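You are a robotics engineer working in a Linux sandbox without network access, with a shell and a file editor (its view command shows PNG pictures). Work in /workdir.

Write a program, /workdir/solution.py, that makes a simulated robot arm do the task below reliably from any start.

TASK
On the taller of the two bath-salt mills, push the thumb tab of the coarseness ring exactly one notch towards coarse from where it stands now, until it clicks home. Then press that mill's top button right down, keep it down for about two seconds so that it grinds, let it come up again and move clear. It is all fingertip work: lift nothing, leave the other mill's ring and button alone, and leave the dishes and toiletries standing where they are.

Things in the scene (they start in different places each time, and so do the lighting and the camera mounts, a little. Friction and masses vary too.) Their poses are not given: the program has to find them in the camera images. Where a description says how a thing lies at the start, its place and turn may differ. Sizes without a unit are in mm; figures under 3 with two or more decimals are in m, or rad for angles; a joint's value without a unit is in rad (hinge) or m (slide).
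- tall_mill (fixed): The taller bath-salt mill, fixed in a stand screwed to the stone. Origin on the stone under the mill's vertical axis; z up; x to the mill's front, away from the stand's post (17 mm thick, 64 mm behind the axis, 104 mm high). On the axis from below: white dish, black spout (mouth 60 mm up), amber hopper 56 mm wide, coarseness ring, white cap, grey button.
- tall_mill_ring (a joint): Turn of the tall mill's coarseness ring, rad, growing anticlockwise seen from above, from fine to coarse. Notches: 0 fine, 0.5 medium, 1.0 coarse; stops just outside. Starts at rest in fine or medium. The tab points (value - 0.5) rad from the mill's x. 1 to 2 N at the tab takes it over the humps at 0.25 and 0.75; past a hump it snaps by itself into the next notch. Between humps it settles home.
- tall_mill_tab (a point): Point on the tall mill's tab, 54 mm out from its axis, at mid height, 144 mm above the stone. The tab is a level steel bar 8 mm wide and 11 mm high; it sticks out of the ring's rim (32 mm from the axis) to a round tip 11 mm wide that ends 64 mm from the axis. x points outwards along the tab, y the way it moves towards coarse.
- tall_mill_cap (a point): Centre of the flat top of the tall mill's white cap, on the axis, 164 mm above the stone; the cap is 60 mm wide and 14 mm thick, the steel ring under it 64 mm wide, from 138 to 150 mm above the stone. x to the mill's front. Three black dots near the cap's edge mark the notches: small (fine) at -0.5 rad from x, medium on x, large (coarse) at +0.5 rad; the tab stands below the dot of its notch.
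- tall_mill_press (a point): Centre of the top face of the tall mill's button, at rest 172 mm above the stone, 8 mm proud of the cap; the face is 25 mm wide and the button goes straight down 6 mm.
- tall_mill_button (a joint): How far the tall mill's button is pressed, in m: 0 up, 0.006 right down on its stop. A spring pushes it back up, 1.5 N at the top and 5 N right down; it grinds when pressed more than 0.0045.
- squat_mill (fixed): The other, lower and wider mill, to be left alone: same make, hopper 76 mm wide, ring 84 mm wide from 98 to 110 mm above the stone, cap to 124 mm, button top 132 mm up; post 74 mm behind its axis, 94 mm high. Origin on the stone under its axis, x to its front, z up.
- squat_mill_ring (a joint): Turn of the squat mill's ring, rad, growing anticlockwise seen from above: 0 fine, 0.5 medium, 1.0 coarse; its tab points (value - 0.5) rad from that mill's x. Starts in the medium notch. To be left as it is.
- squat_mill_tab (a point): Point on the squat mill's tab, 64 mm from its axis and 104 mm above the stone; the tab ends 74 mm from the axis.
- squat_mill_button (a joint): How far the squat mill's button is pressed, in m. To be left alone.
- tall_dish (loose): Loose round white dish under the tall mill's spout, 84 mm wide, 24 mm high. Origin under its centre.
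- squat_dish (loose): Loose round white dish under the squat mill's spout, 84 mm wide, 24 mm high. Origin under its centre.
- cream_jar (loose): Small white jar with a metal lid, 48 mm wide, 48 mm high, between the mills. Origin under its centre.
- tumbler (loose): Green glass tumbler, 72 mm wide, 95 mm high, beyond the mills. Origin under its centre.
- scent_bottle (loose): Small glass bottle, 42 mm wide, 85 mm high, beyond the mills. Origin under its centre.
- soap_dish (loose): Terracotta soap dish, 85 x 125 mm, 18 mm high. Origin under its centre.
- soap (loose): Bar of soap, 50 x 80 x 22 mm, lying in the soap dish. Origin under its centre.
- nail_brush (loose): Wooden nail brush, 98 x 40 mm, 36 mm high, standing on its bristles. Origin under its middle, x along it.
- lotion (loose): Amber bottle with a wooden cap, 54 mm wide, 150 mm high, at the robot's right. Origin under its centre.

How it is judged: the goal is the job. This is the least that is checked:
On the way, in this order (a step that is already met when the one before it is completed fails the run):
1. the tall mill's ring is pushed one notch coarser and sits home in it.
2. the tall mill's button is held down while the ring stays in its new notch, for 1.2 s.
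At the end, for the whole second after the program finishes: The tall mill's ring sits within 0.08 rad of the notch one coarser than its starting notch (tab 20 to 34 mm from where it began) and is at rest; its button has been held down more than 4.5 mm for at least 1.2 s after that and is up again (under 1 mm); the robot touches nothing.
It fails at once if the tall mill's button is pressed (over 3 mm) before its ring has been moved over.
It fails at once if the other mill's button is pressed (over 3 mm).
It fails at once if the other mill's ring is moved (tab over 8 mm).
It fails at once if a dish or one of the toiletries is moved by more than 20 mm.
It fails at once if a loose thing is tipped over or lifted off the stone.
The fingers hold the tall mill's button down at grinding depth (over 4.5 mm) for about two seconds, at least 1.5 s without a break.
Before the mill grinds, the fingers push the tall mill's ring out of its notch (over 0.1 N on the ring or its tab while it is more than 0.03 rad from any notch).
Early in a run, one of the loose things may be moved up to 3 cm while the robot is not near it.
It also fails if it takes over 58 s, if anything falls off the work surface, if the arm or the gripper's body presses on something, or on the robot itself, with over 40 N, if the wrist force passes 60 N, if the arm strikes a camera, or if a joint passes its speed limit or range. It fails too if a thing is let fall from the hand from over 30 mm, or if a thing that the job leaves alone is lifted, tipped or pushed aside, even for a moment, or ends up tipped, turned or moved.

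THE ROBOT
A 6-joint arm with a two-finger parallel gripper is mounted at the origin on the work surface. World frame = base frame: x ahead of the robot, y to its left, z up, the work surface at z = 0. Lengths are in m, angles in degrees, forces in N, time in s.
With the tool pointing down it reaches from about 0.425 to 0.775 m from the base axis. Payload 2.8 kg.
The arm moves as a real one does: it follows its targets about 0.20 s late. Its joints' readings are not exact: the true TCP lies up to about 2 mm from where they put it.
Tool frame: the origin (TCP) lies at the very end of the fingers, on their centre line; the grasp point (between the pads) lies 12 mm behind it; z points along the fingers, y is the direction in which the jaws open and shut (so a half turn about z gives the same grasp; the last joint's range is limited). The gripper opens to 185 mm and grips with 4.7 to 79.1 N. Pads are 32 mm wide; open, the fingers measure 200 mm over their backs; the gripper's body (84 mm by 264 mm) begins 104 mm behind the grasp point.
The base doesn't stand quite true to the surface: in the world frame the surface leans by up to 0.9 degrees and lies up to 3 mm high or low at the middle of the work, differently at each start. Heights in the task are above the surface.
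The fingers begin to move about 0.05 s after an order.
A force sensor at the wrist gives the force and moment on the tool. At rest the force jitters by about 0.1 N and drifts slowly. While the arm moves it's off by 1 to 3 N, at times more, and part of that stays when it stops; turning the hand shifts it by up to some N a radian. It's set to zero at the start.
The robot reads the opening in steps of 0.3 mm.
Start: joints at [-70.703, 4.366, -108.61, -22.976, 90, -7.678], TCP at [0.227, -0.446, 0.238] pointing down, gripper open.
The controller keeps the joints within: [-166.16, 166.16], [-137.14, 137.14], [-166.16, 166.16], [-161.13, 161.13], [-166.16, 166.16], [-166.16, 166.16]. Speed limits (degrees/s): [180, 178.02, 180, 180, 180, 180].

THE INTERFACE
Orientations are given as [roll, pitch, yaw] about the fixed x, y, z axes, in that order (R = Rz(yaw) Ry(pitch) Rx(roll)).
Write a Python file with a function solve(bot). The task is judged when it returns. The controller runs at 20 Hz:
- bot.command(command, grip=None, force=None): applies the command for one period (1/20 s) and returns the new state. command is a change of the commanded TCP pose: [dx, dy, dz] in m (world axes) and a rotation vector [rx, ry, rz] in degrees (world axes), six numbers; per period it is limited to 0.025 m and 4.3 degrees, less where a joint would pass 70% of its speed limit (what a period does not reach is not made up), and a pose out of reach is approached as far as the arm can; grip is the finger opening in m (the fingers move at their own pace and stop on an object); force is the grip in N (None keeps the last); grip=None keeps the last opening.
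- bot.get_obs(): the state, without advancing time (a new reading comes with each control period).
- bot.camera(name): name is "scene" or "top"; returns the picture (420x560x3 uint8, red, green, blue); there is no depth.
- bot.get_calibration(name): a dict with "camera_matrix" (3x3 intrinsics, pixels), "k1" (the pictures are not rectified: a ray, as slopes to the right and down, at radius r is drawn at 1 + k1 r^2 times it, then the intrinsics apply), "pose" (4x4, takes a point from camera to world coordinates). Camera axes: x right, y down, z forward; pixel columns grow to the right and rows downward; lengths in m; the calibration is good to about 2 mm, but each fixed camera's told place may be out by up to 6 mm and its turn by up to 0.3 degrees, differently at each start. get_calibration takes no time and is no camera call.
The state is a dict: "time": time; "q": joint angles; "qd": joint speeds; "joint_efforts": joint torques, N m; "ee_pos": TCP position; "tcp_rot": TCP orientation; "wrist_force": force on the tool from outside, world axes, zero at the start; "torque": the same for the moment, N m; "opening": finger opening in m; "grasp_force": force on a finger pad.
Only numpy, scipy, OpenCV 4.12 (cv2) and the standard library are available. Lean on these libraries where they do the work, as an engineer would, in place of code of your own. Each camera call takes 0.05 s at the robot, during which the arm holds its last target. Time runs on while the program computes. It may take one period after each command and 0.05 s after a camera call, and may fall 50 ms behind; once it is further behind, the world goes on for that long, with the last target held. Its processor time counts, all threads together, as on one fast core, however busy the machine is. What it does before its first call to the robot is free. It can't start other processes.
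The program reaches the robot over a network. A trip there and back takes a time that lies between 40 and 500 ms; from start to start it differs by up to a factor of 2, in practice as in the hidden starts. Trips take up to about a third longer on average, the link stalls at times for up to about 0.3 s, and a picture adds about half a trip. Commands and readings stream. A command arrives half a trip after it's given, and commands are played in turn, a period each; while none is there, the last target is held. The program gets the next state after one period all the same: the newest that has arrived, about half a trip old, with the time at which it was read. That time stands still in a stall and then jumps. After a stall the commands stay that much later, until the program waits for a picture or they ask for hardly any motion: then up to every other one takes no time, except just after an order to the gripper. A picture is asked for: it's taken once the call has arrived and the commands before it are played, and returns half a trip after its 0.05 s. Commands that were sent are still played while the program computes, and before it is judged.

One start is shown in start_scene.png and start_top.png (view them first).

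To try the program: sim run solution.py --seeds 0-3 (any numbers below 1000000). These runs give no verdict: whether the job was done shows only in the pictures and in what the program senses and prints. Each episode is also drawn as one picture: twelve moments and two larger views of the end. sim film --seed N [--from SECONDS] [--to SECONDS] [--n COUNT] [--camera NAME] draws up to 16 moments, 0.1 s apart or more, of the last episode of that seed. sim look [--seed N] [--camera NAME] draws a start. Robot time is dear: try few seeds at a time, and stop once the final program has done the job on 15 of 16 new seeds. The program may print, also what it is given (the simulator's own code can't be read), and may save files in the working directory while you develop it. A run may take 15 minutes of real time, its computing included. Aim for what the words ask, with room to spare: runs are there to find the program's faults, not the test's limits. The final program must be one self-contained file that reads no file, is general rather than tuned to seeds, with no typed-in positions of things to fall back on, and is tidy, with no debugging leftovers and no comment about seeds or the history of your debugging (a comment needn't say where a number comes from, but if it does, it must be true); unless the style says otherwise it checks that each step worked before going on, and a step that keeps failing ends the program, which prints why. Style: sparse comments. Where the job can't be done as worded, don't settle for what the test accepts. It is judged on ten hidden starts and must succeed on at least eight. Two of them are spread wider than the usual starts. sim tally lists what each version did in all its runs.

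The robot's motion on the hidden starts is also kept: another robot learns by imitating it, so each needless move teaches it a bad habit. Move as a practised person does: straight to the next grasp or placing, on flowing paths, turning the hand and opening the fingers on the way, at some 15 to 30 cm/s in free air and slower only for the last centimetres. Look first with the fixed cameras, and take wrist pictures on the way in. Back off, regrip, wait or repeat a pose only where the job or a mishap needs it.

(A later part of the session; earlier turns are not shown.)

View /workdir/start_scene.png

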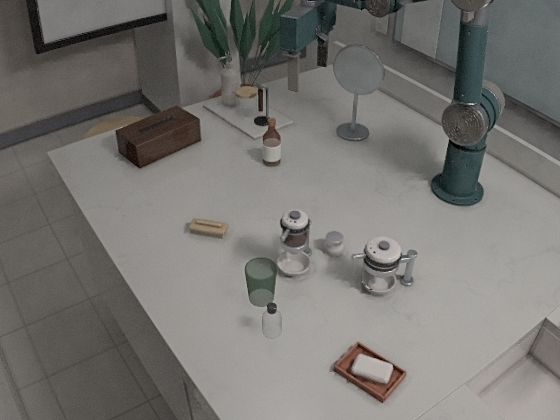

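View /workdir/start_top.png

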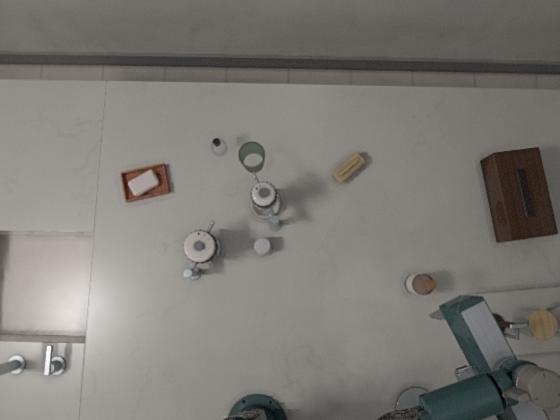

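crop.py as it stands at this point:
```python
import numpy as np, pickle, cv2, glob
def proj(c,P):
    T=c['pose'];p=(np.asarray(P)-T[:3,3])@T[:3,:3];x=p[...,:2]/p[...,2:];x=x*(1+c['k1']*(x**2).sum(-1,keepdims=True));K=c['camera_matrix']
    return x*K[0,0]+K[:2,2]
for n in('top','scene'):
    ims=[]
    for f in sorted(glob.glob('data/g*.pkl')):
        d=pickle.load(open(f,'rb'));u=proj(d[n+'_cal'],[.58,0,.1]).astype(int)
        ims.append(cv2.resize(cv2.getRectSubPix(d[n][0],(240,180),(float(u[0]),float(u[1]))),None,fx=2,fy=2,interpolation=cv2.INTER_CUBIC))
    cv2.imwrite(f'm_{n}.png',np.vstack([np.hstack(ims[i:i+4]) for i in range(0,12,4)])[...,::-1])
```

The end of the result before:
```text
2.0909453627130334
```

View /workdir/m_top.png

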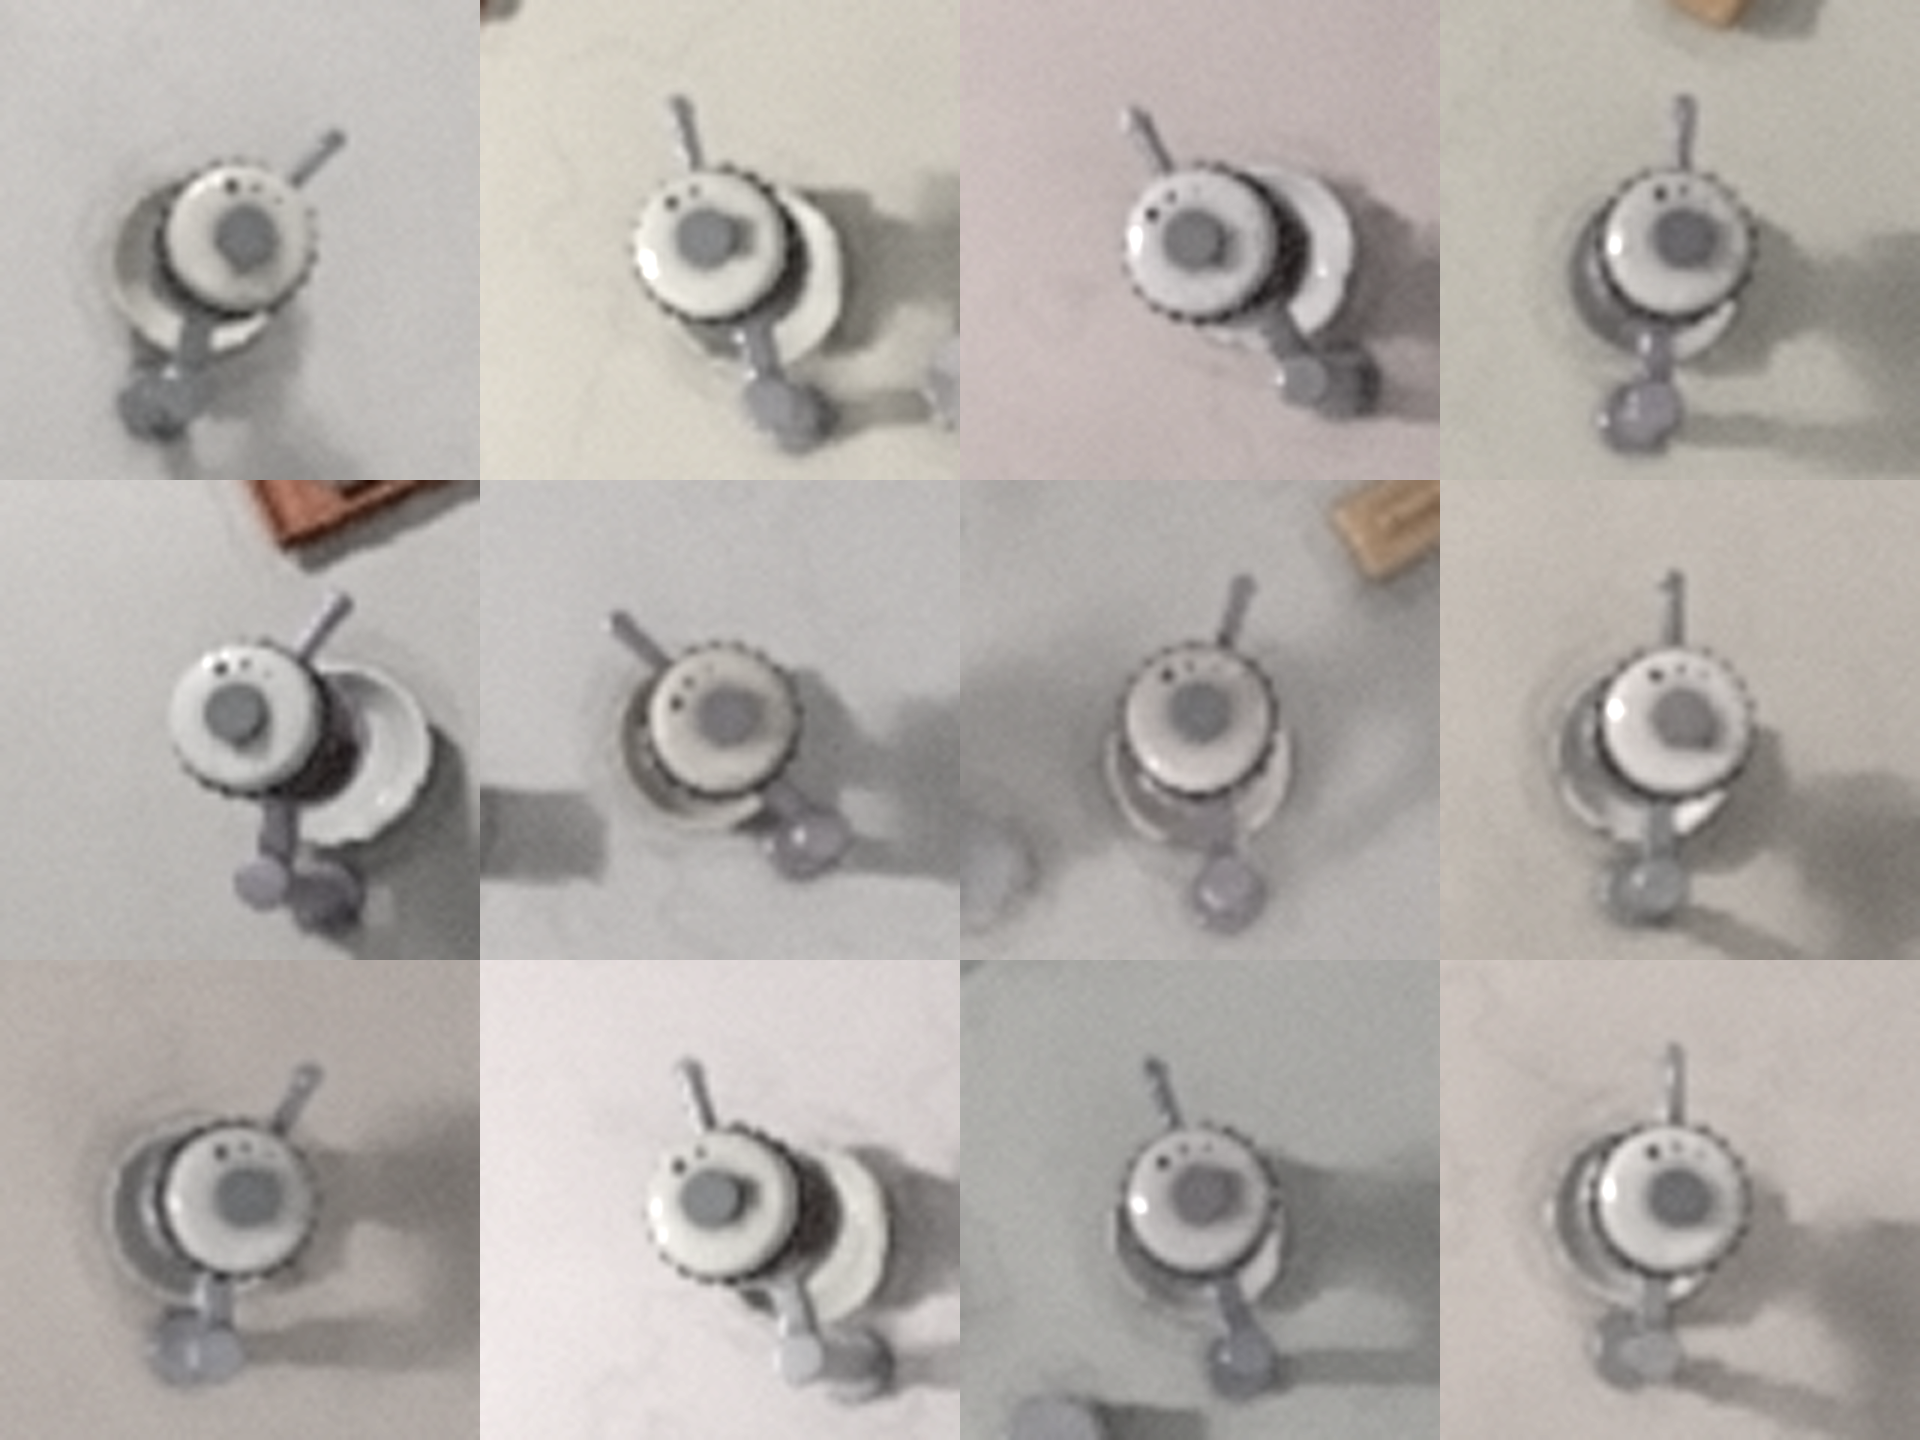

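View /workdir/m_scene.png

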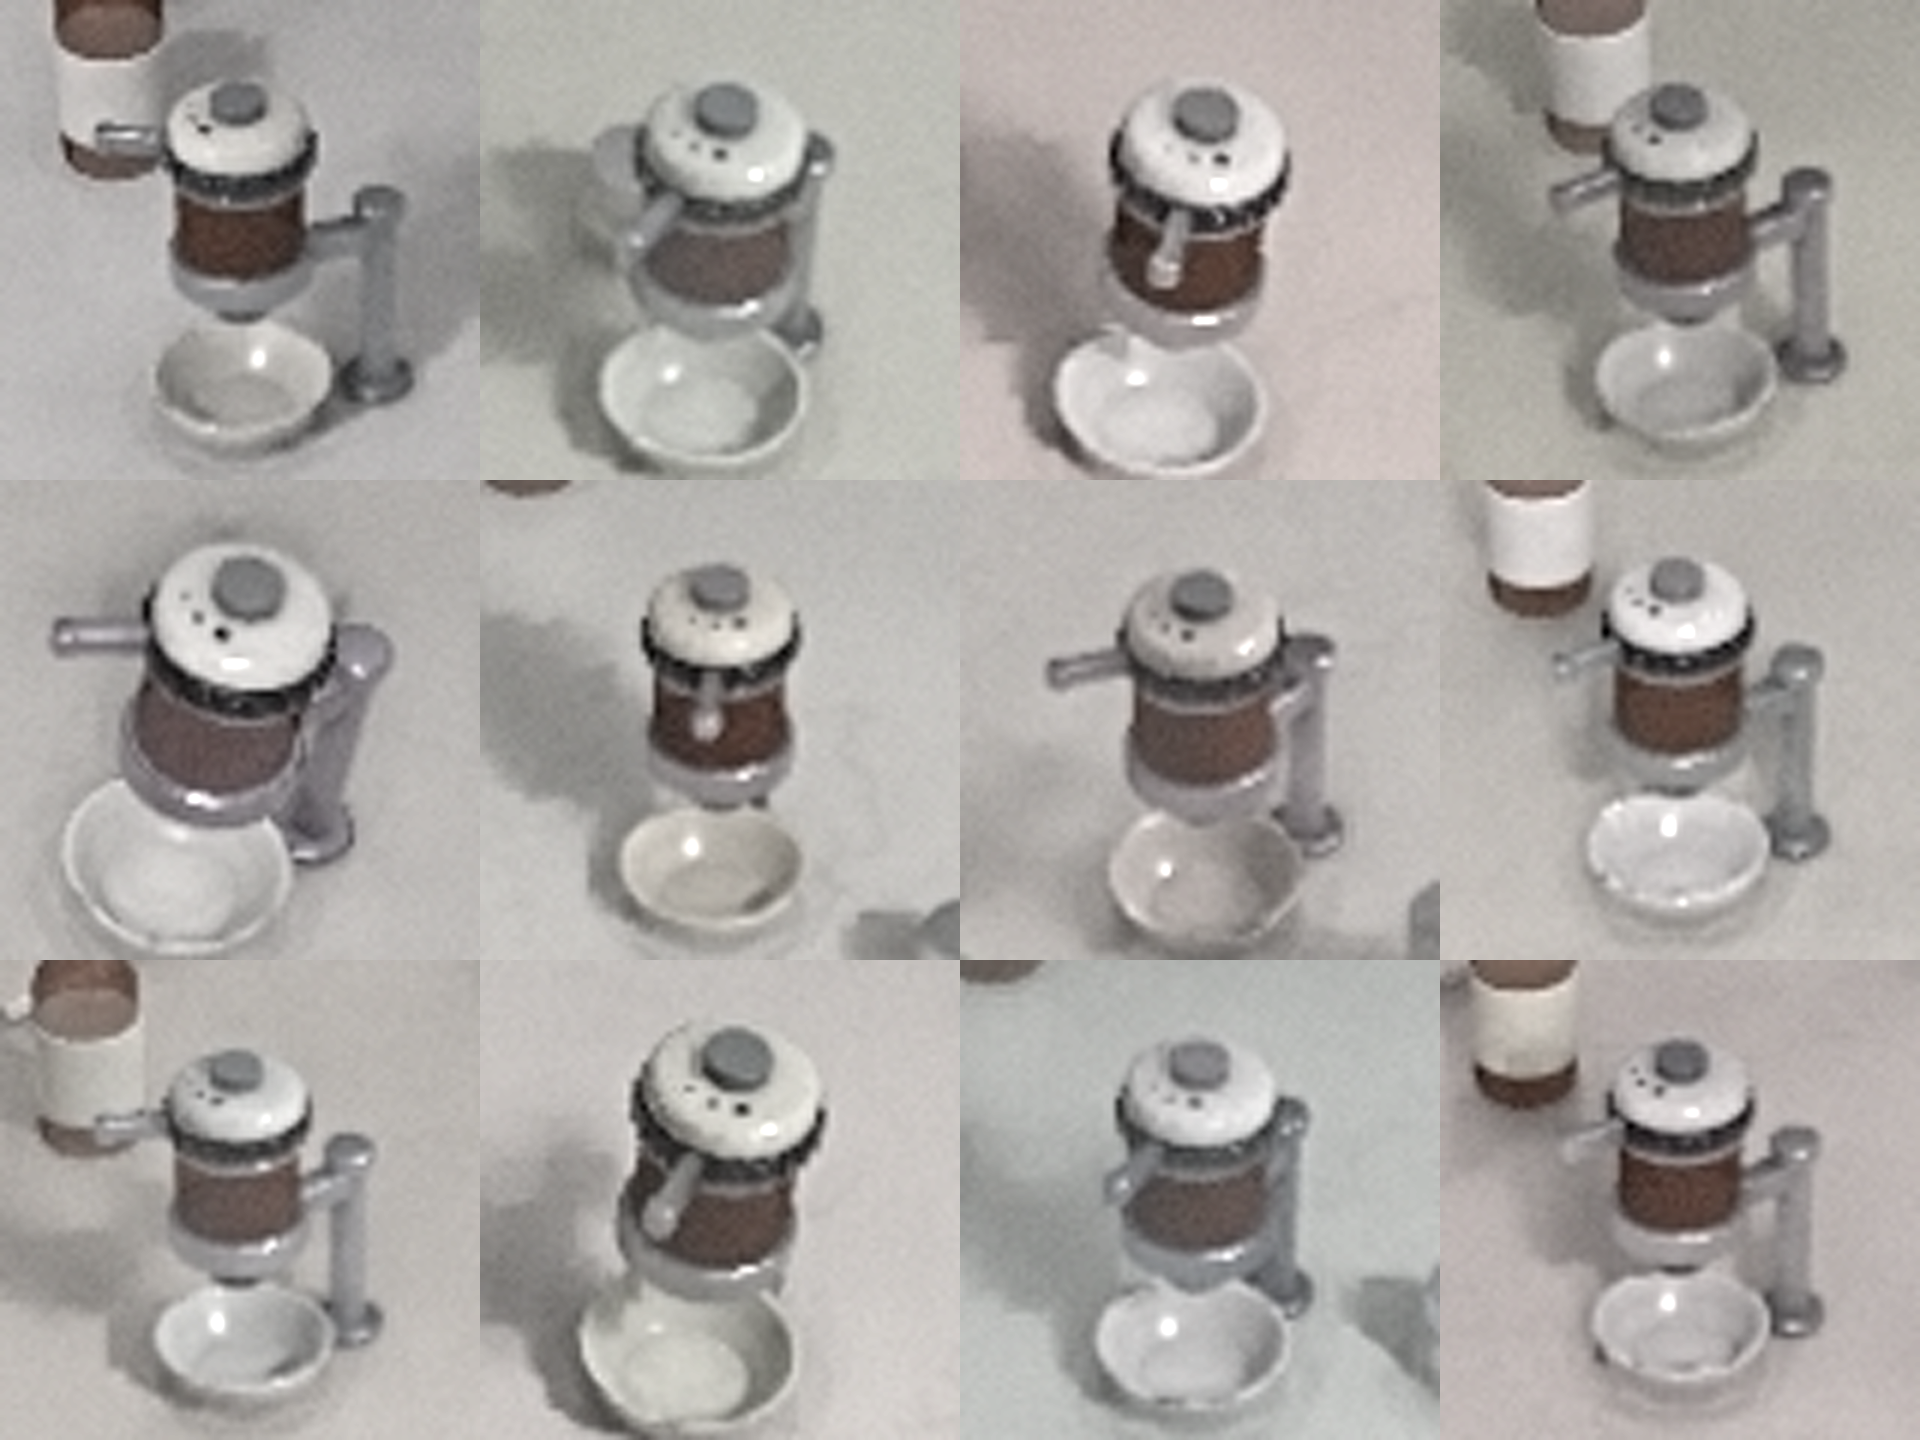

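```bash
cd /workdir; cat > vis.py <<'E'
from collections import namedtuple

import cv2
import numpy as np
from scipy.ndimage import gaussian_filter1d, map_coordinates
from scipy.optimize import least_squares

cv2.setNumThreads(1)

Mill = namedtuple("Mill", "cap_radius cap_top")
TALL, SQUAT = Mill(0.030, 0.164), Mill(0.040, 0.124)
BUTTON_RADIUS, BUTTON_PROUD, BUTTON_TRAVEL = 0.0125, 0.008, 0.006
TAB_HEIGHT, TIP_REACH, TIP_RADIUS = 0.144, 0.0585, 0.0055
NOTCH = 0.5


class Failure(Exception):
    pass


def radial(angle):
    angle = np.asarray(angle, float)
    return np.stack([np.cos(angle), np.sin(angle), np.zeros_like(angle)], -1)


def up(height):
    return np.array([0.0, 0.0, height])


class View:
    """One picture with its camera model."""

    def __init__(self, picture, calibration):
        self.grey = cv2.cvtColor(picture.astype(np.float32), cv2.COLOR_RGB2GRAY)
        self.matrix, self.k1 = np.array(calibration["camera_matrix"]), calibration["k1"]
        self.pose = np.array(calibration["pose"])
        self.shift = np.zeros(2)

    def project(self, points):
        local = (points - self.pose[:3, 3]) @ self.pose[:3, :3]
        slopes = local[..., :2] / local[..., 2:]
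        slopes = slopes * (1 + self.k1 * (slopes ** 2).sum(-1, keepdims=True))
        return slopes * np.diag(self.matrix)[:2] + self.matrix[:2, 2] + self.shift

    def back_project(self, pixel, height):
        slopes = cv2.undistortPoints(np.array([[pixel - self.shift]], float), self.matrix,
                                     np.array([self.k1, 0, 0, 0]))
        ray = self.pose[:3, :3] @ np.append(slopes, 1)
        return self.pose[:3, 3] + ray * (height - self.pose[2, 3]) / ray[2]

    def sample(self, points):
        pixels = self.project(points)
        return map_coordinates(self.grey, [pixels[..., 1], pixels[..., 0]], order=1, mode="nearest")


def draw_head(view, mill, foot, half, zoom):
    """Template and mask of a mill's ring, cap and button, centred on the cap's top."""
    radius, top = mill
    parts = [(0.25, [(radius + 0.0025, top - 0.026), (radius + 0.0025, top - 0.014)]),
             (1.0, [(radius, top - 0.014), (radius, top - 0.007), (radius - 0.006, top)]),
             (0.5, [(BUTTON_RADIUS, top), (BUTTON_RADIUS, top + BUTTON_PROUD)])]
    fine = 8
    size = (2 * half + 1) * fine
    shade = np.full((size, size), 0.8, np.float32)
    mask = np.zeros_like(shade)
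    circle = radial(np.linspace(0, 2 * np.pi, 48, endpoint=False))
    centre = view.project(foot + up(top))
    for brightness, rims in parts:
        pixels = view.project(np.vstack([foot + r * circle + up(z) for r, z in rims]))
        hull = cv2.convexHull(np.int32(np.round(((pixels - centre) * fine + (size - 1) / 2) * 16)))
        cv2.fillConvexPoly(shade, hull, brightness, shift=4)
        cv2.fillConvexPoly(mask, hull, 1.0, shift=4)
    shade = cv2.GaussianBlur(shade, (0, 0), 0.5 * fine)
    shape = ((2 * half + 1) * zoom,) * 2
    return (cv2.resize(shade, shape, interpolation=cv2.INTER_AREA),
            np.float32(cv2.resize(mask, shape, interpolation=cv2.INTER_AREA) > 0.5))


def match_head(view, mill, foot, search):
    """Pixel of the cap's centre within `search` pixels of where `foot` puts it, and its score."""
    half, zoom = 28, 3
    template, mask = draw_head(view, mill, foot, half, zoom)
    centre = np.round(view.project(foot + up(mill.cap_top)))
    patch = cv2.getRectSubPix(view.grey, (2 * (half + search) + 1,) * 2, tuple(centre))
    patch = cv2.resize(patch, None, fx=zoom, fy=zoom, interpolation=cv2.INTER_CUBIC)
    scores = np.nan_to_num(cv2.matchTemplate(patch, template, cv2.TM_CCOEFF_NORMED, mask=mask), posinf=0)
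    _, score, _, best = cv2.minMaxLoc(scores)
    return centre + np.array(best) / zoom - search, score


def head_candidates(top, mill, count=4):
    """Feet of the best matches of a mill's head in the whole top picture."""
    half = 22
    below = np.append(top.pose[:2, 3], 0)
    template, mask = draw_head(top, mill, below, half, 1)
    scores = np.nan_to_num(cv2.matchTemplate(top.grey, template, cv2.TM_CCOEFF_NORMED, mask=mask), posinf=0)
    for _ in range(count):
        best = cv2.minMaxLoc(scores)[3]
        cv2.circle(scores, best, 12, -1, -1)
        yield top.back_project(np.array(best) + half, mill.cap_top) - up(mill.cap_top)
E
cat > t1.py <<'E'
from vis import *
import pickle,glob,time
np.set_printoptions(precision=1,suppress=True,linewidth=200)
for f in sorted(glob.glob('data/g*.pkl')):
    d=pickle.load(open(f,'rb'));top=View(d['top'][0],d['top_cal']);sc=View(d['scene'][0],d['scene_cal'])
    t=time.process_time()
    for m in (TALL,SQUAT):
        s=''
        for foot in head_candidates(top,m):
            p,a=match_head(top,m,foot,3);foot=top.back_project(p,m.cap_top)-up(m.cap_top)
            q,b=match_head(sc,m,foot,10)
            s+=f' | {foot[:2]*1e3} {a:.2f} {b:.2f} {q-sc.project(foot+up(m.cap_top))}'
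        print(f[5:8],s)
    print(time.process_time()-t)
E
python3 t1.py
```

```text
g00  | [ 495.2 -241.1] 0.79 0.93 [-3.6  1. ] | [477.3 121.2] 0.70 0.46 [6.6 2.5] | [707.4 109.3] 0.41 0.03 [-8.2 -3.2] | [613.  84.] 0.33 0.20 [10.4  2.6]
g00  | [486.2 131.6] 0.84 0.94 [-4.7  0.5] | [715.  114.1] 0.39 0.40 [8.3 4.7] | [620.8  89.6] 0.34 0.01 [10.4  5.6] | [661. -87.] 0.27 0.45 [-10.4  -5. ]
0.2870702759999999
g01  | [532.3  98.3] 0.79 0.87 [ 3.8 -5.5] | [ 574.  -167.6] 0.51 0.39 [-6.3 -3.8] | [758.7  90.3] 0.43 0.23 [3.3 9.5] | [497.2  36. ] 0.38 0.46 [ 6.6 -2.9]
g01  | [ 584.8 -163.7] 0.87 0.91 [ 4.2 -3.9] | [769.3  96.2] 0.38 0.32 [10.2 -7.6] | [470.   11.5] 0.34 0.66 [ 8.2 10.3] | [709.5 -38.9] 0.22 0.33 [-10.1   9.6]
0.2589581970000001
g02  | [463.2 201.9] 0.79 0.90 [ 3.4 -0. ] | [465.6 -97.9] 0.53 0.32 [-8.2  2.9] | [719.7  40.2] 0.43 0.63 [-10.3  -1.4] | [457.4 164.4] 0.45 0.49 [10.  10.1]
g02  | [470.8 -92.1] 0.85 0.94 [3.7 1.9] | [729.   43.1] 0.42 0.16 [0.7 1.9] | [660.7 -41.9] 0.24 0.48 [-10.3  -5. ] | [484.1 433.7] 0.32 0.03 [-8.7 10.4]
0.2805072190000002
g03  | [ 528.  -204.4] 0.80 0.91 [-1.1 -2. ] | [439.5 175.3] 0.78 0.50 [ 9.2 -3.2] | [721.9  67.9] 0.44 0.64 [-3.3 -3. ] | [369.3 143. ] 0.33 0.26 [-9.6 10. ]
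g03  | [441.9 191.4] 0.81 0.91 [ 0.3 -3.1] | [730.1  72.3] 0.38 0.10 [-9.7 -1.8] | [642.2  -8.3] 0.24 0.43 [-9.7 -4.2] | [367.6 149.3] 0.36 0.52 [-3.5 -0.3]
0.29295219799999983
g04  | [548.  284.1] 0.82 0.93 [-0.9 -3.3] | [ 480.7 -180. ] 0.54 0.35 [10.3  6.1] | [676.9  98.5] 0.42 0.32 [-6.3  8.8] | [616.2  38.2] 0.37 -0.06 [-10.2  -8.5]
g04  | [ 489.9 -178.9] 0.83 0.96 [-2.3 -1. ] | [684.7 104.1] 0.42 0.35 [-4.3 -5.4] | [623.5  42.4] 0.39 -0.14 [-2.4 -4.2] | [537.  257.2] 0.48 0.66 [ 7.4 -9.6]
0.23842607399999993
g05  | [ 510.2 -145. ] 0.77 0.90 [0.3 1.7] | [455.3 154.2] 0.76 0.41 [ 1.  -8.9] | [694.  80.] 0.41 0.02 [ 5.2 -9.8] | [677.7  -8.5] 0.28 0.03 [  3.4 -10.2]
g05  | [459.3 169.4] 0.79 0.90 [0.5 1.7] | [701.6  84.7] 0.39 0.36 [-10.5  -1. ] | [687.3  -6.1] 0.28 -0.16 [3.6 8.4] | [726.5 -84.9] 0.22 0.28 [-0.5 -4.1]
0.23359824100000015
g06  | [570.1 -78.9] 0.82 0.87 [-2.2  0.3] | [662.4  46. ] 0.44 0.47 [-4.  -3.9] | [489.5 108.3] 0.67 0.47 [-4.8 -6.6] | [171.1 462.6] 0.16 0.41 [0.3 9.2]
g06  | [491.5 123. ] 0.86 0.91 [-2.1 -0.1] | [668.2  50. ] 0.45 0.20 [ 7.2 -0.8] | [702.5 -33.9] 0.24 0.17 [-4.1 -3.1] | [ 205.2 -655.7] 0.45 0.34 [ 0.6 -1.6]
0.22397193900000012
g07  | [ 502.8 -228.8] 0.81 0.93 [ 3.1 -0.1] | [444.5 116.7] 0.72 0.46 [-9.7 -9. ] | [709.2  34.5] 0.43 0.14 [7.3 4.6] | [ 422.4 -434.9] 0.35 0.63 [ 3.6 -9.1]
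g07  | [448.7 130. ] 0.84 0.94 [ 3.4 -0.7] | [716.6  37.3] 0.41 0.28 [ 9.8 -0.4] | [ 505.3 -243.1] 0.41 0.43 [ 9.9 -9.8] | [658.5 -76.8] 0.20 0.49 [-9.8 -6.9]
0.21691228800000006
g08  | [ 443.9 -237.4] 0.82 0.89 [-0.6  0.2] | [487.4 151.8] 0.74 0.44 [-4.3  0.4] | [691.3  86.3] 0.43 0.40 [-10.1  -9.3] | [212.4 477.5] 0.38 0.45 [1.3 4.3]
g08  | [490.5 167.1] 0.80 0.89 [-0.8  0.8] | [697.7  89.8] 0.41 0.32 [ 4.1 -0.6] | [669.8  -0.8] 0.20 0.50 [-9.8 -4.3] | [ 214.6 -667.6] 0.47 0.05 [-1.  -2.8]
0.2181408880000002
g09  | [ 500.1 -171.4] 0.51 0.48 [ 6.8 -1.3] | [473.4 246.7] 0.78 0.87 [ 2.4 -2.2] | [689.6  96. ] 0.42 0.10 [3.7 8. ] | [459.2 205.7] 0.48 0.45 [9.6 9.6]
g09  | [ 508.2 -167.4] 0.86 0.93 [ 2.5 -0.6] | [697.9 101.2] 0.38 0.32 [ 9.5 -3.3] | [639.7 -22.7] 0.22 0.36 [-10.   -2.6] | [ 659.8 -668.9] 0.20 0.43 [-9.6 -6.3]
0.22555494899999973
g10  | [547.6 -85.5] 0.76 0.90 [1.2 0.8] | [499.8 176.4] 0.77 0.35 [ 0.5 -1.6] | [670.8  27. ] 0.44 0.37 [10.2 -5.5] | [ 413.6 -657.6] 0.18 0.43 [-9.  -5.3]
g10  | [503.  192.8] 0.84 0.91 [ 1.2 -0.3] | [676.   30.2] 0.43 0.25 [ 2.  -2.4] | [721.2 -47.3] 0.28 0.48 [-9.5 -4.7] | [ 208.4 -648.9] 0.43 0.11 [-4.1 -5.2]
0.23316421100000007
g11  | [ 420.3 -223.1] 0.80 0.93 [-2.2  0.3] | [458.1 129.5] 0.76 0.46 [-0.3 -0.3] | [733.2  96.6] 0.43 0.11 [-4.4  1.5] | [701.6   9.8] 0.33 0.46 [-10.2 -10.4]
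g11  | [462.7 143.6] 0.83 0.94 [-2.7  1.1] | [743.1 101.8] 0.38 0.34 [-0.4 -1. ] | [714.2  19.8] 0.33 0.13 [-9.7 -9.1] | [ 420.1 -228.4] 0.38 0.40 [ 4.3 -9.6]
0.2404833169999998
```

```bash
cd /workdir; cat >> vis.py <<'E'


def find_tall_mill(top, scene):
    """Foot of the tall mill; each view is then shifted to agree with it."""
    found = []
    for foot in head_candidates(top, TALL):
        top_pixel, top_score = match_head(top, TALL, foot, 3)
        foot = top.back_project(top_pixel, TALL.cap_top) - up(TALL.cap_top)
        scene_pixel, scene_score = match_head(scene, TALL, foot, 12)
        found.append((min(top_score, scene_score), foot, top_pixel, scene_pixel))
    score, foot, top_pixel, scene_pixel = max(found, key=lambda entry: entry[0])
    if score < 0.62:
        raise Failure(f"the tall mill is not in both pictures (match {score:.2f})")

    def misses(foot):
        cap = foot + up(TALL.cap_top)
        return top_pixel - top.project(cap), scene_pixel - scene.project(cap)

    pixel_spread, height_spread = 1.6, 0.0025
    foot = least_squares(lambda f: np.append(np.concatenate(misses(f)) / pixel_spread, f[2] / height_spread),
                         foot, x_scale=0.001).x
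    top.shift, scene.shift = misses(foot)
    return foot
E
cat > t2.py <<'E'
from vis import *
import pickle,glob,time
np.set_printoptions(precision=1,suppress=True,linewidth=200)
rows=[]
for f in sorted(glob.glob('data/g*.pkl')):
    d=pickle.load(open(f,'rb'));top=View(d['top'][0],d['top_cal']);sc=View(d['scene'][0],d['scene_cal'])
    foot=find_tall_mill(top,sc);print(foot*1e3,top.shift,sc.shift)
    g=np.arange(-80,80,.7)*1e-3;X,Y=np.meshgrid(-g,-g,indexing='ij');P=foot+np.stack([X,Y,0*X],-1)
    col=[]
    for v,z in((top,.164),(sc,.164),(top,.146),(sc,.146)):
        im=cv2.cvtColor(np.uint8(np.clip(v.sample(P+up(z))*1.3,0,255)),cv2.COLOR_GRAY2BGR)
        for r in ((.020,) if z>.16 else (.032,.064)): cv2.circle(im,(114,114),int(r/.0007),(0,0,255),1)
        col.append(im)
    rows.append(np.hstack(col))
cv2.imwrite('m.png',np.hstack([np.vstack(rows[:6]),np.vstack(rows[6:12])]))
E
python3 t2.py
```

View /workdir/m.png

```text
[ 499.2 -243.1   -0.7] [-0.7  1.6] [-1.8  0.6]
[525.3  96.6   2.9] [-0.5 -2.7] [ 1.8 -2.9]
[460.3 204.6   0.1] [ 1.2 -1.2] [ 1.6 -0.1]
[ 527.9 -206.6    1. ] [-0.9  0. ] [-0.6 -1.3]
[546.6 280.4   1.5] [-1.3 -0.5] [-0.3 -1.3]
[ 510.8 -143.6   -0.8] [0.6 0.2] [0.2 1.1]
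[572.4 -80.3  -0.2] [-0.6  0.9] [-1.   0.1]
[ 499.6 -226.6    0.3] [ 0.8 -1.3] [ 1.6 -0. ]
[ 444.6 -237.8   -0.1] [-0.2  0.3] [-0.3  0.1]
[469.8 246.8   1.1] [ 0.3 -1.4] [ 1.1 -1.1]
[546.9 -84.   -0.4] [ 0.6 -0.3] [0.6 0.5]
[ 422.5 -224.6   -0.3] [-0.5  0.9] [-1.2  0.2]
```

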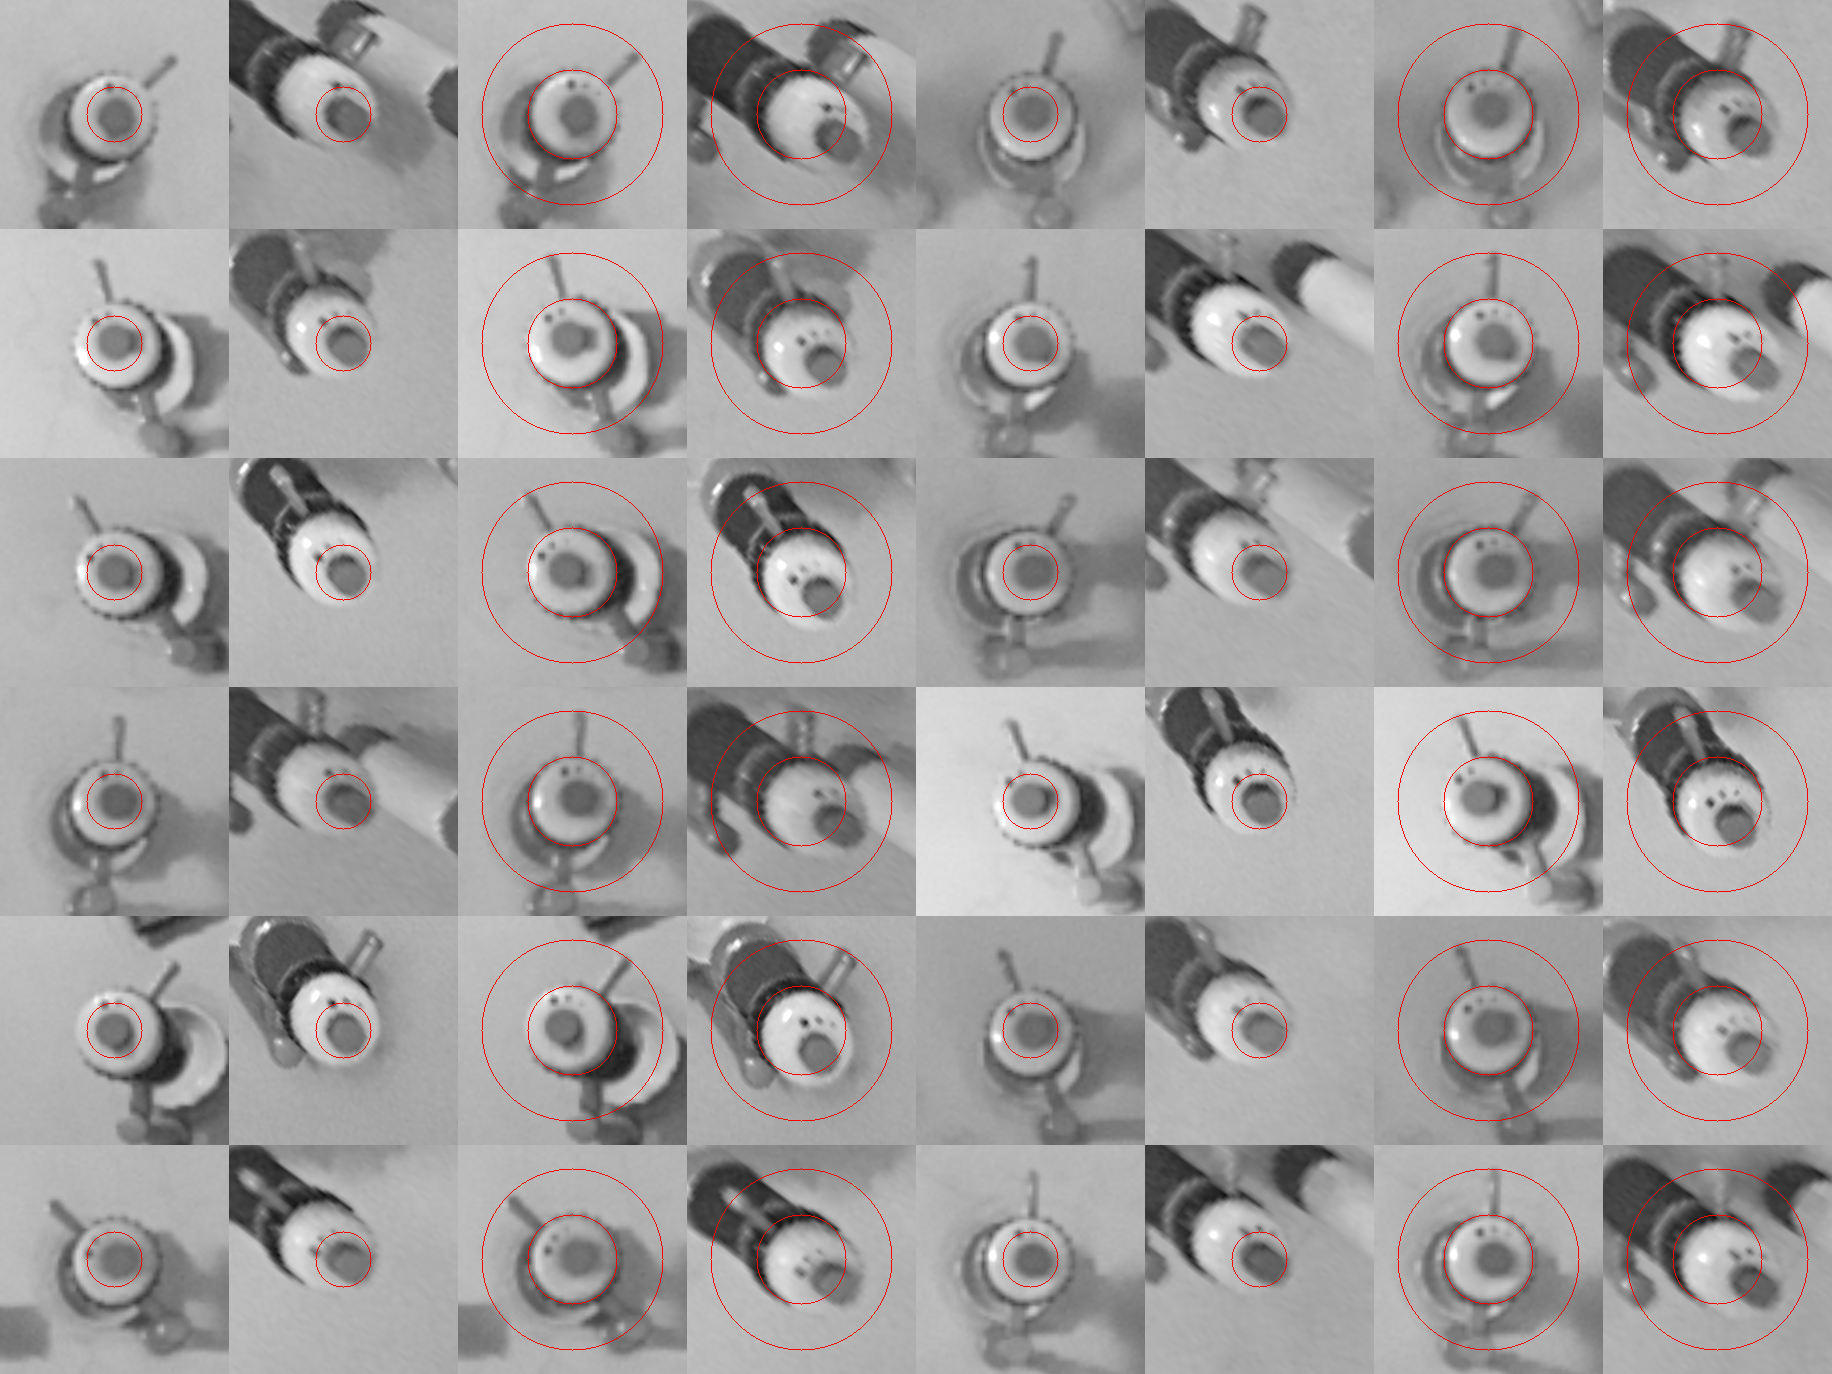

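```bash
cd /workdir; cat >> vis.py <<'E'


def find_front(views, foot):
    """Direction of the mill's x axis, from the three dots on its cap."""
    angles = np.linspace(-np.pi, np.pi, 360, endpoint=False)
    radii = np.array([0.020, 0.021, 0.022])[:, None, None]

    def darkness(view, at):
        before, dot, after = (view.sample(foot + up(TALL.cap_top) + radii * radial(at + side)).mean(0)
                              for side in (-NOTCH / 2, 0, NOTCH / 2))
        return np.minimum(before, after) - dot

    scores = sum(weight * darkness(view, angles + offset) for view in views
                 for offset, weight in ((-NOTCH, 0.25), (0, 0.6), (NOTCH, 1.0)))
    return angles[np.argmax(scores)]


def tab_profile(view, foot, angle, half_width):
    """Brightness across a tab lying at `angle`, as rows from its root to its tip."""
    along = np.arange(0.040, 0.0611, 0.0015)[:, None, None]
    across = np.arange(-half_width, half_width + 1e-6, 0.001)[:, None]
    return view.sample(foot + up(TAB_HEIGHT) + along * radial(angle) + across * radial(angle + np.pi / 2))


def tab_contrast(view, foot, angle):
    """How much a radial bar at `angle` differs from what lies on both sides of it."""
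    rows = tab_profile(view, foot, angle, 0.008)
    bar = rows[:, 5:-5]
    left, right = (np.abs(np.median(bar - side.mean(1, keepdims=True), axis=0)).mean()
                   for side in (rows[:, :2], rows[:, -2:]))
    return min(left, right)


def find_tab(top, foot, front):
    """Direction of the tab and its notch (0 fine, 1 medium, 2 coarse)."""
    angles = front + np.arange(-NOTCH - 0.2, NOTCH + 0.2, 0.01)
    scores = gaussian_filter1d([tab_contrast(top, foot, angle) for angle in angles], 3)
    angle = angles[np.argmax(scores)]
    return angle, round((angle - front) / NOTCH) + 1, scores
E
cat > t3.py <<'E'
from vis import *
import pickle,glob,time
np.set_printoptions(precision=0,suppress=True,linewidth=250)
for f in sorted(glob.glob('data/g*.pkl')):
  for k in (0,1):
    d=pickle.load(open(f,'rb'));top=View(d['top'][k],d['top_cal']);sc=View(d['scene'][k],d['scene_cal'])
    t=time.process_time()
    foot=find_tall_mill(top,sc);fr=find_front([top,sc],foot);a,n,s=find_tab(top,foot,fr)
    print(f[5:8],foot*1e3,'%.2f %.2f %.2f  tab %.2f rel %.2f'%(fr,find_front([top],foot),find_front([sc],foot),a,a-fr),n,s[::7],np.array([tab_contrast(sc,foot,a+i*.5) for i in (-1,0,1,2)]),'%.2f'%(time.process_time()-t))
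E
python3 t3.py
```

```text
g00 [ 499. -243.   -1.] -0.30 -0.31 -0.30  tab -0.83 rel -0.53 0 [ 4. 11. 23. 22. 10.  2.  1.  1.  1.  1.  0.  1.  1.  0.  0.  0.  0.  0.  0.  1.] [11. 12.  4.  1.] 0.20
g00 [ 499. -243.   -1.] -0.30 -0.31 -0.30  tab -0.83 rel -0.53 0 [ 3. 12. 24. 22. 10.  2.  0.  0.  0.  1.  1.  1.  0.  0.  1.  0.  0.  0.  0.  1.] [10. 13.  4.  1.] 0.19
g01 [525.  97.   3.] 0.24 0.23 0.24  tab 0.23 rel -0.01 1 [ 0.  1.  0.  0.  0.  0.  1.  1.  8. 26. 37. 17.  4.  1.  1.  1.  0.  0.  0.  0.] [0. 8. 0. 1.] 0.15
g01 [525.  97.   3.] 0.24 0.23 0.24  tab 0.22 rel -0.02 1 [ 1.  0.  0.  0.  0.  1.  1.  1.  8. 26. 37. 17.  4.  1.  0.  1.  0.  1.  0.  0.] [1. 8. 1. 1.] 0.14
g02 [460. 205.   0.] 0.52 0.51 0.52  tab 0.52 rel 0.00 1 [ 0.  0.  0.  0.  0.  0.  0.  1.  6. 19. 29. 15.  6.  1.  0.  0.  0.  1.  1.  1.] [ 4. 40.  2.  1.] 0.13
g02 [460. 205.   0.] 0.52 0.51 0.52  tab 0.52 rel 0.00 1 [ 1.  1.  0.  0.  0.  1.  1.  1.  6. 19. 28. 15.  6.  1.  0.  0.  0.  1.  1.  1.] [ 4. 43.  1.  0.] 0.13
g03 [ 528. -207.    1.] -0.09 -0.10 -0.05  tab -0.11 rel -0.02 1 [ 1.  0.  0.  0.  0.  0.  1.  2. 10. 21. 25. 12.  4.  1.  1.  1.  0.  0.  0.  0.] [10. 10. 13.  1.] 0.13
g03 [ 528. -207.    1.] -0.09 -0.10 -0.05  tab -0.11 rel -0.02 1 [ 1.  1.  0.  1.  0.  0.  1.  2. 10. 21. 25. 12.  4.  1.  1.  1.  1.  1.  0.  0.] [10. 10. 13.  2.] 0.13
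g04 [547. 280.   2.] -0.10 -0.10 -0.10  tab -0.66 rel -0.56 0 [ 7. 22. 39. 24.  8.  3.  1.  1.  1.  1.  1.  1.  1.  0.  0.  0.  0.  1.  1.  1.] [ 2. 17.  3.  1.] 0.19
g04 [547. 280.   2.] -0.10 -0.10 -0.10  tab -0.66 rel -0.56 0 [ 7. 22. 39. 24.  8.  3.  1.  1.  1.  1.  1.  1.  0.  0.  0.  0.  1.  1.  1.  1.] [ 1. 15.  4.  1.] 0.19
g05 [ 511. -144.   -1.] 0.82 0.82 0.82  tab 0.81 rel -0.01 1 [ 0.  1.  1.  1.  1.  1.  1.  2. 12. 23. 33. 17.  7.  3.  2.  1.  0.  1.  0.  0.] [15. 41.  4.  1.] 0.19
g05 [ 511. -144.   -1.] 0.82 0.84 0.82  tab 0.80 rel -0.02 1 [ 0.  0.  1.  1.  1.  1.  1.  2. 12. 24. 34. 17.  7.  3.  2.  1.  1.  1.  0.  0.] [12. 30.  4.  0.] 0.19
g06 [572. -80.  -0.] 0.16 0.14 0.16  tab -0.32 rel -0.48 0 [ 2.  5. 14. 26. 18.  9.  2.  1.  1.  1.  0.  1.  1.  1.  2.  2.  2.  2.  2.  3.] [1. 5. 1. 0.] 0.19
g06 [572. -80.  -0.] 0.16 0.14 0.16  tab -0.32 rel -0.48 0 [ 2.  5. 14. 27. 18.  9.  2.  1.  0.  0.  0.  1.  1.  1.  1.  1.  2.  2.  3.  3.] [1. 5. 1. 2.] 0.20
g07 [ 500. -227.    0.] -0.02 -0.07 0.02  tab -0.07 rel -0.05 1 [ 1.  1.  1.  1.  1.  1.  1.  4. 14. 26. 19.  9.  2.  0.  0.  0.  0.  1.  1.  1.] [ 7.  4. 25.  1.] 0.20
g07 [ 499. -226.    0.] -0.03 -0.05 -0.02  tab -0.06 rel -0.03 1 [ 0.  1.  1.  0.  0.  0.  1.  3. 12. 24. 23. 11.  2.  1.  0.  1.  1.  1.  1.  1.] [ 5.  7. 14.  2.] 0.20
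g08 [ 445. -238.   -0.] -0.02 -0.03 0.02  tab -0.54 rel -0.52 0 [ 3.  9. 18. 20. 11.  4.  0.  0.  0.  0.  0.  0.  0.  1.  2.  2.  1.  1.  0.  0.] [0. 9. 3. 1.] 0.20
g08 [ 445. -238.   -0.] -0.02 -0.03 0.02  tab -0.54 rel -0.52 0 [ 2.  8. 17. 19. 11.  4.  1.  0.  0.  0.  0.  1.  1.  1.  1.  1.  1.  1.  1.  1.] [ 1. 11.  2.  1.] 0.19
g09 [470. 247.   1.] 0.33 0.33 0.33  tab 0.31 rel -0.02 1 [ 1.  1.  1.  1.  1.  1.  1.  2.  9. 32. 41. 20.  4.  1.  0.  0.  0.  1.  1.  1.] [ 1. 16.  2.  4.] 0.19
g09 [470. 247.   1.] 0.30 0.33 0.30  tab 0.32 rel 0.02 1 [ 1.  1.  1.  1.  1.  1.  1.  1.  4. 18. 41. 31. 11.  2.  1.  0.  0.  1.  1.  1.] [ 3. 25.  1.  2.] 0.19
g10 [547. -84.  -0.] 0.33 0.31 0.37  tab 0.33 rel 0.00 1 [ 0.  0.  0.  0.  1.  1.  1.  1.  6. 16. 26. 15.  5.  1.  1.  0.  0.  0.  0.  1.] [ 1. 13.  1.  1.] 0.19
g10 [546. -84.  -0.] 0.30 0.28 0.37  tab 0.33 rel 0.03 1 [ 0.  0.  0.  0.  0.  1.  1.  1.  3. 11. 22. 19.  9.  2.  1.  0.  1.  0.  0.  1.] [ 1. 11.  1.  5.] 0.19
g11 [ 423. -225.   -0.] -0.05 -0.07 -0.02  tab -0.09 rel -0.04 1 [ 1.  1.  1.  0.  0.  0.  0.  2. 10. 18. 16.  7.  2.  0.  1.  1.  1.  1.  1.  1.] [ 4. 10. 19.  1.] 0.19
g11 [ 423. -225.   -0.] -0.05 -0.07 -0.02  tab -0.09 rel -0.04 1 [ 1.  1.  1.  0.  0.  1.  1.  2. 10. 17. 15.  7.  2.  1.  0.  0.  1.  1.  1.  1.] [ 3. 10. 17.  1.] 0.19
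```

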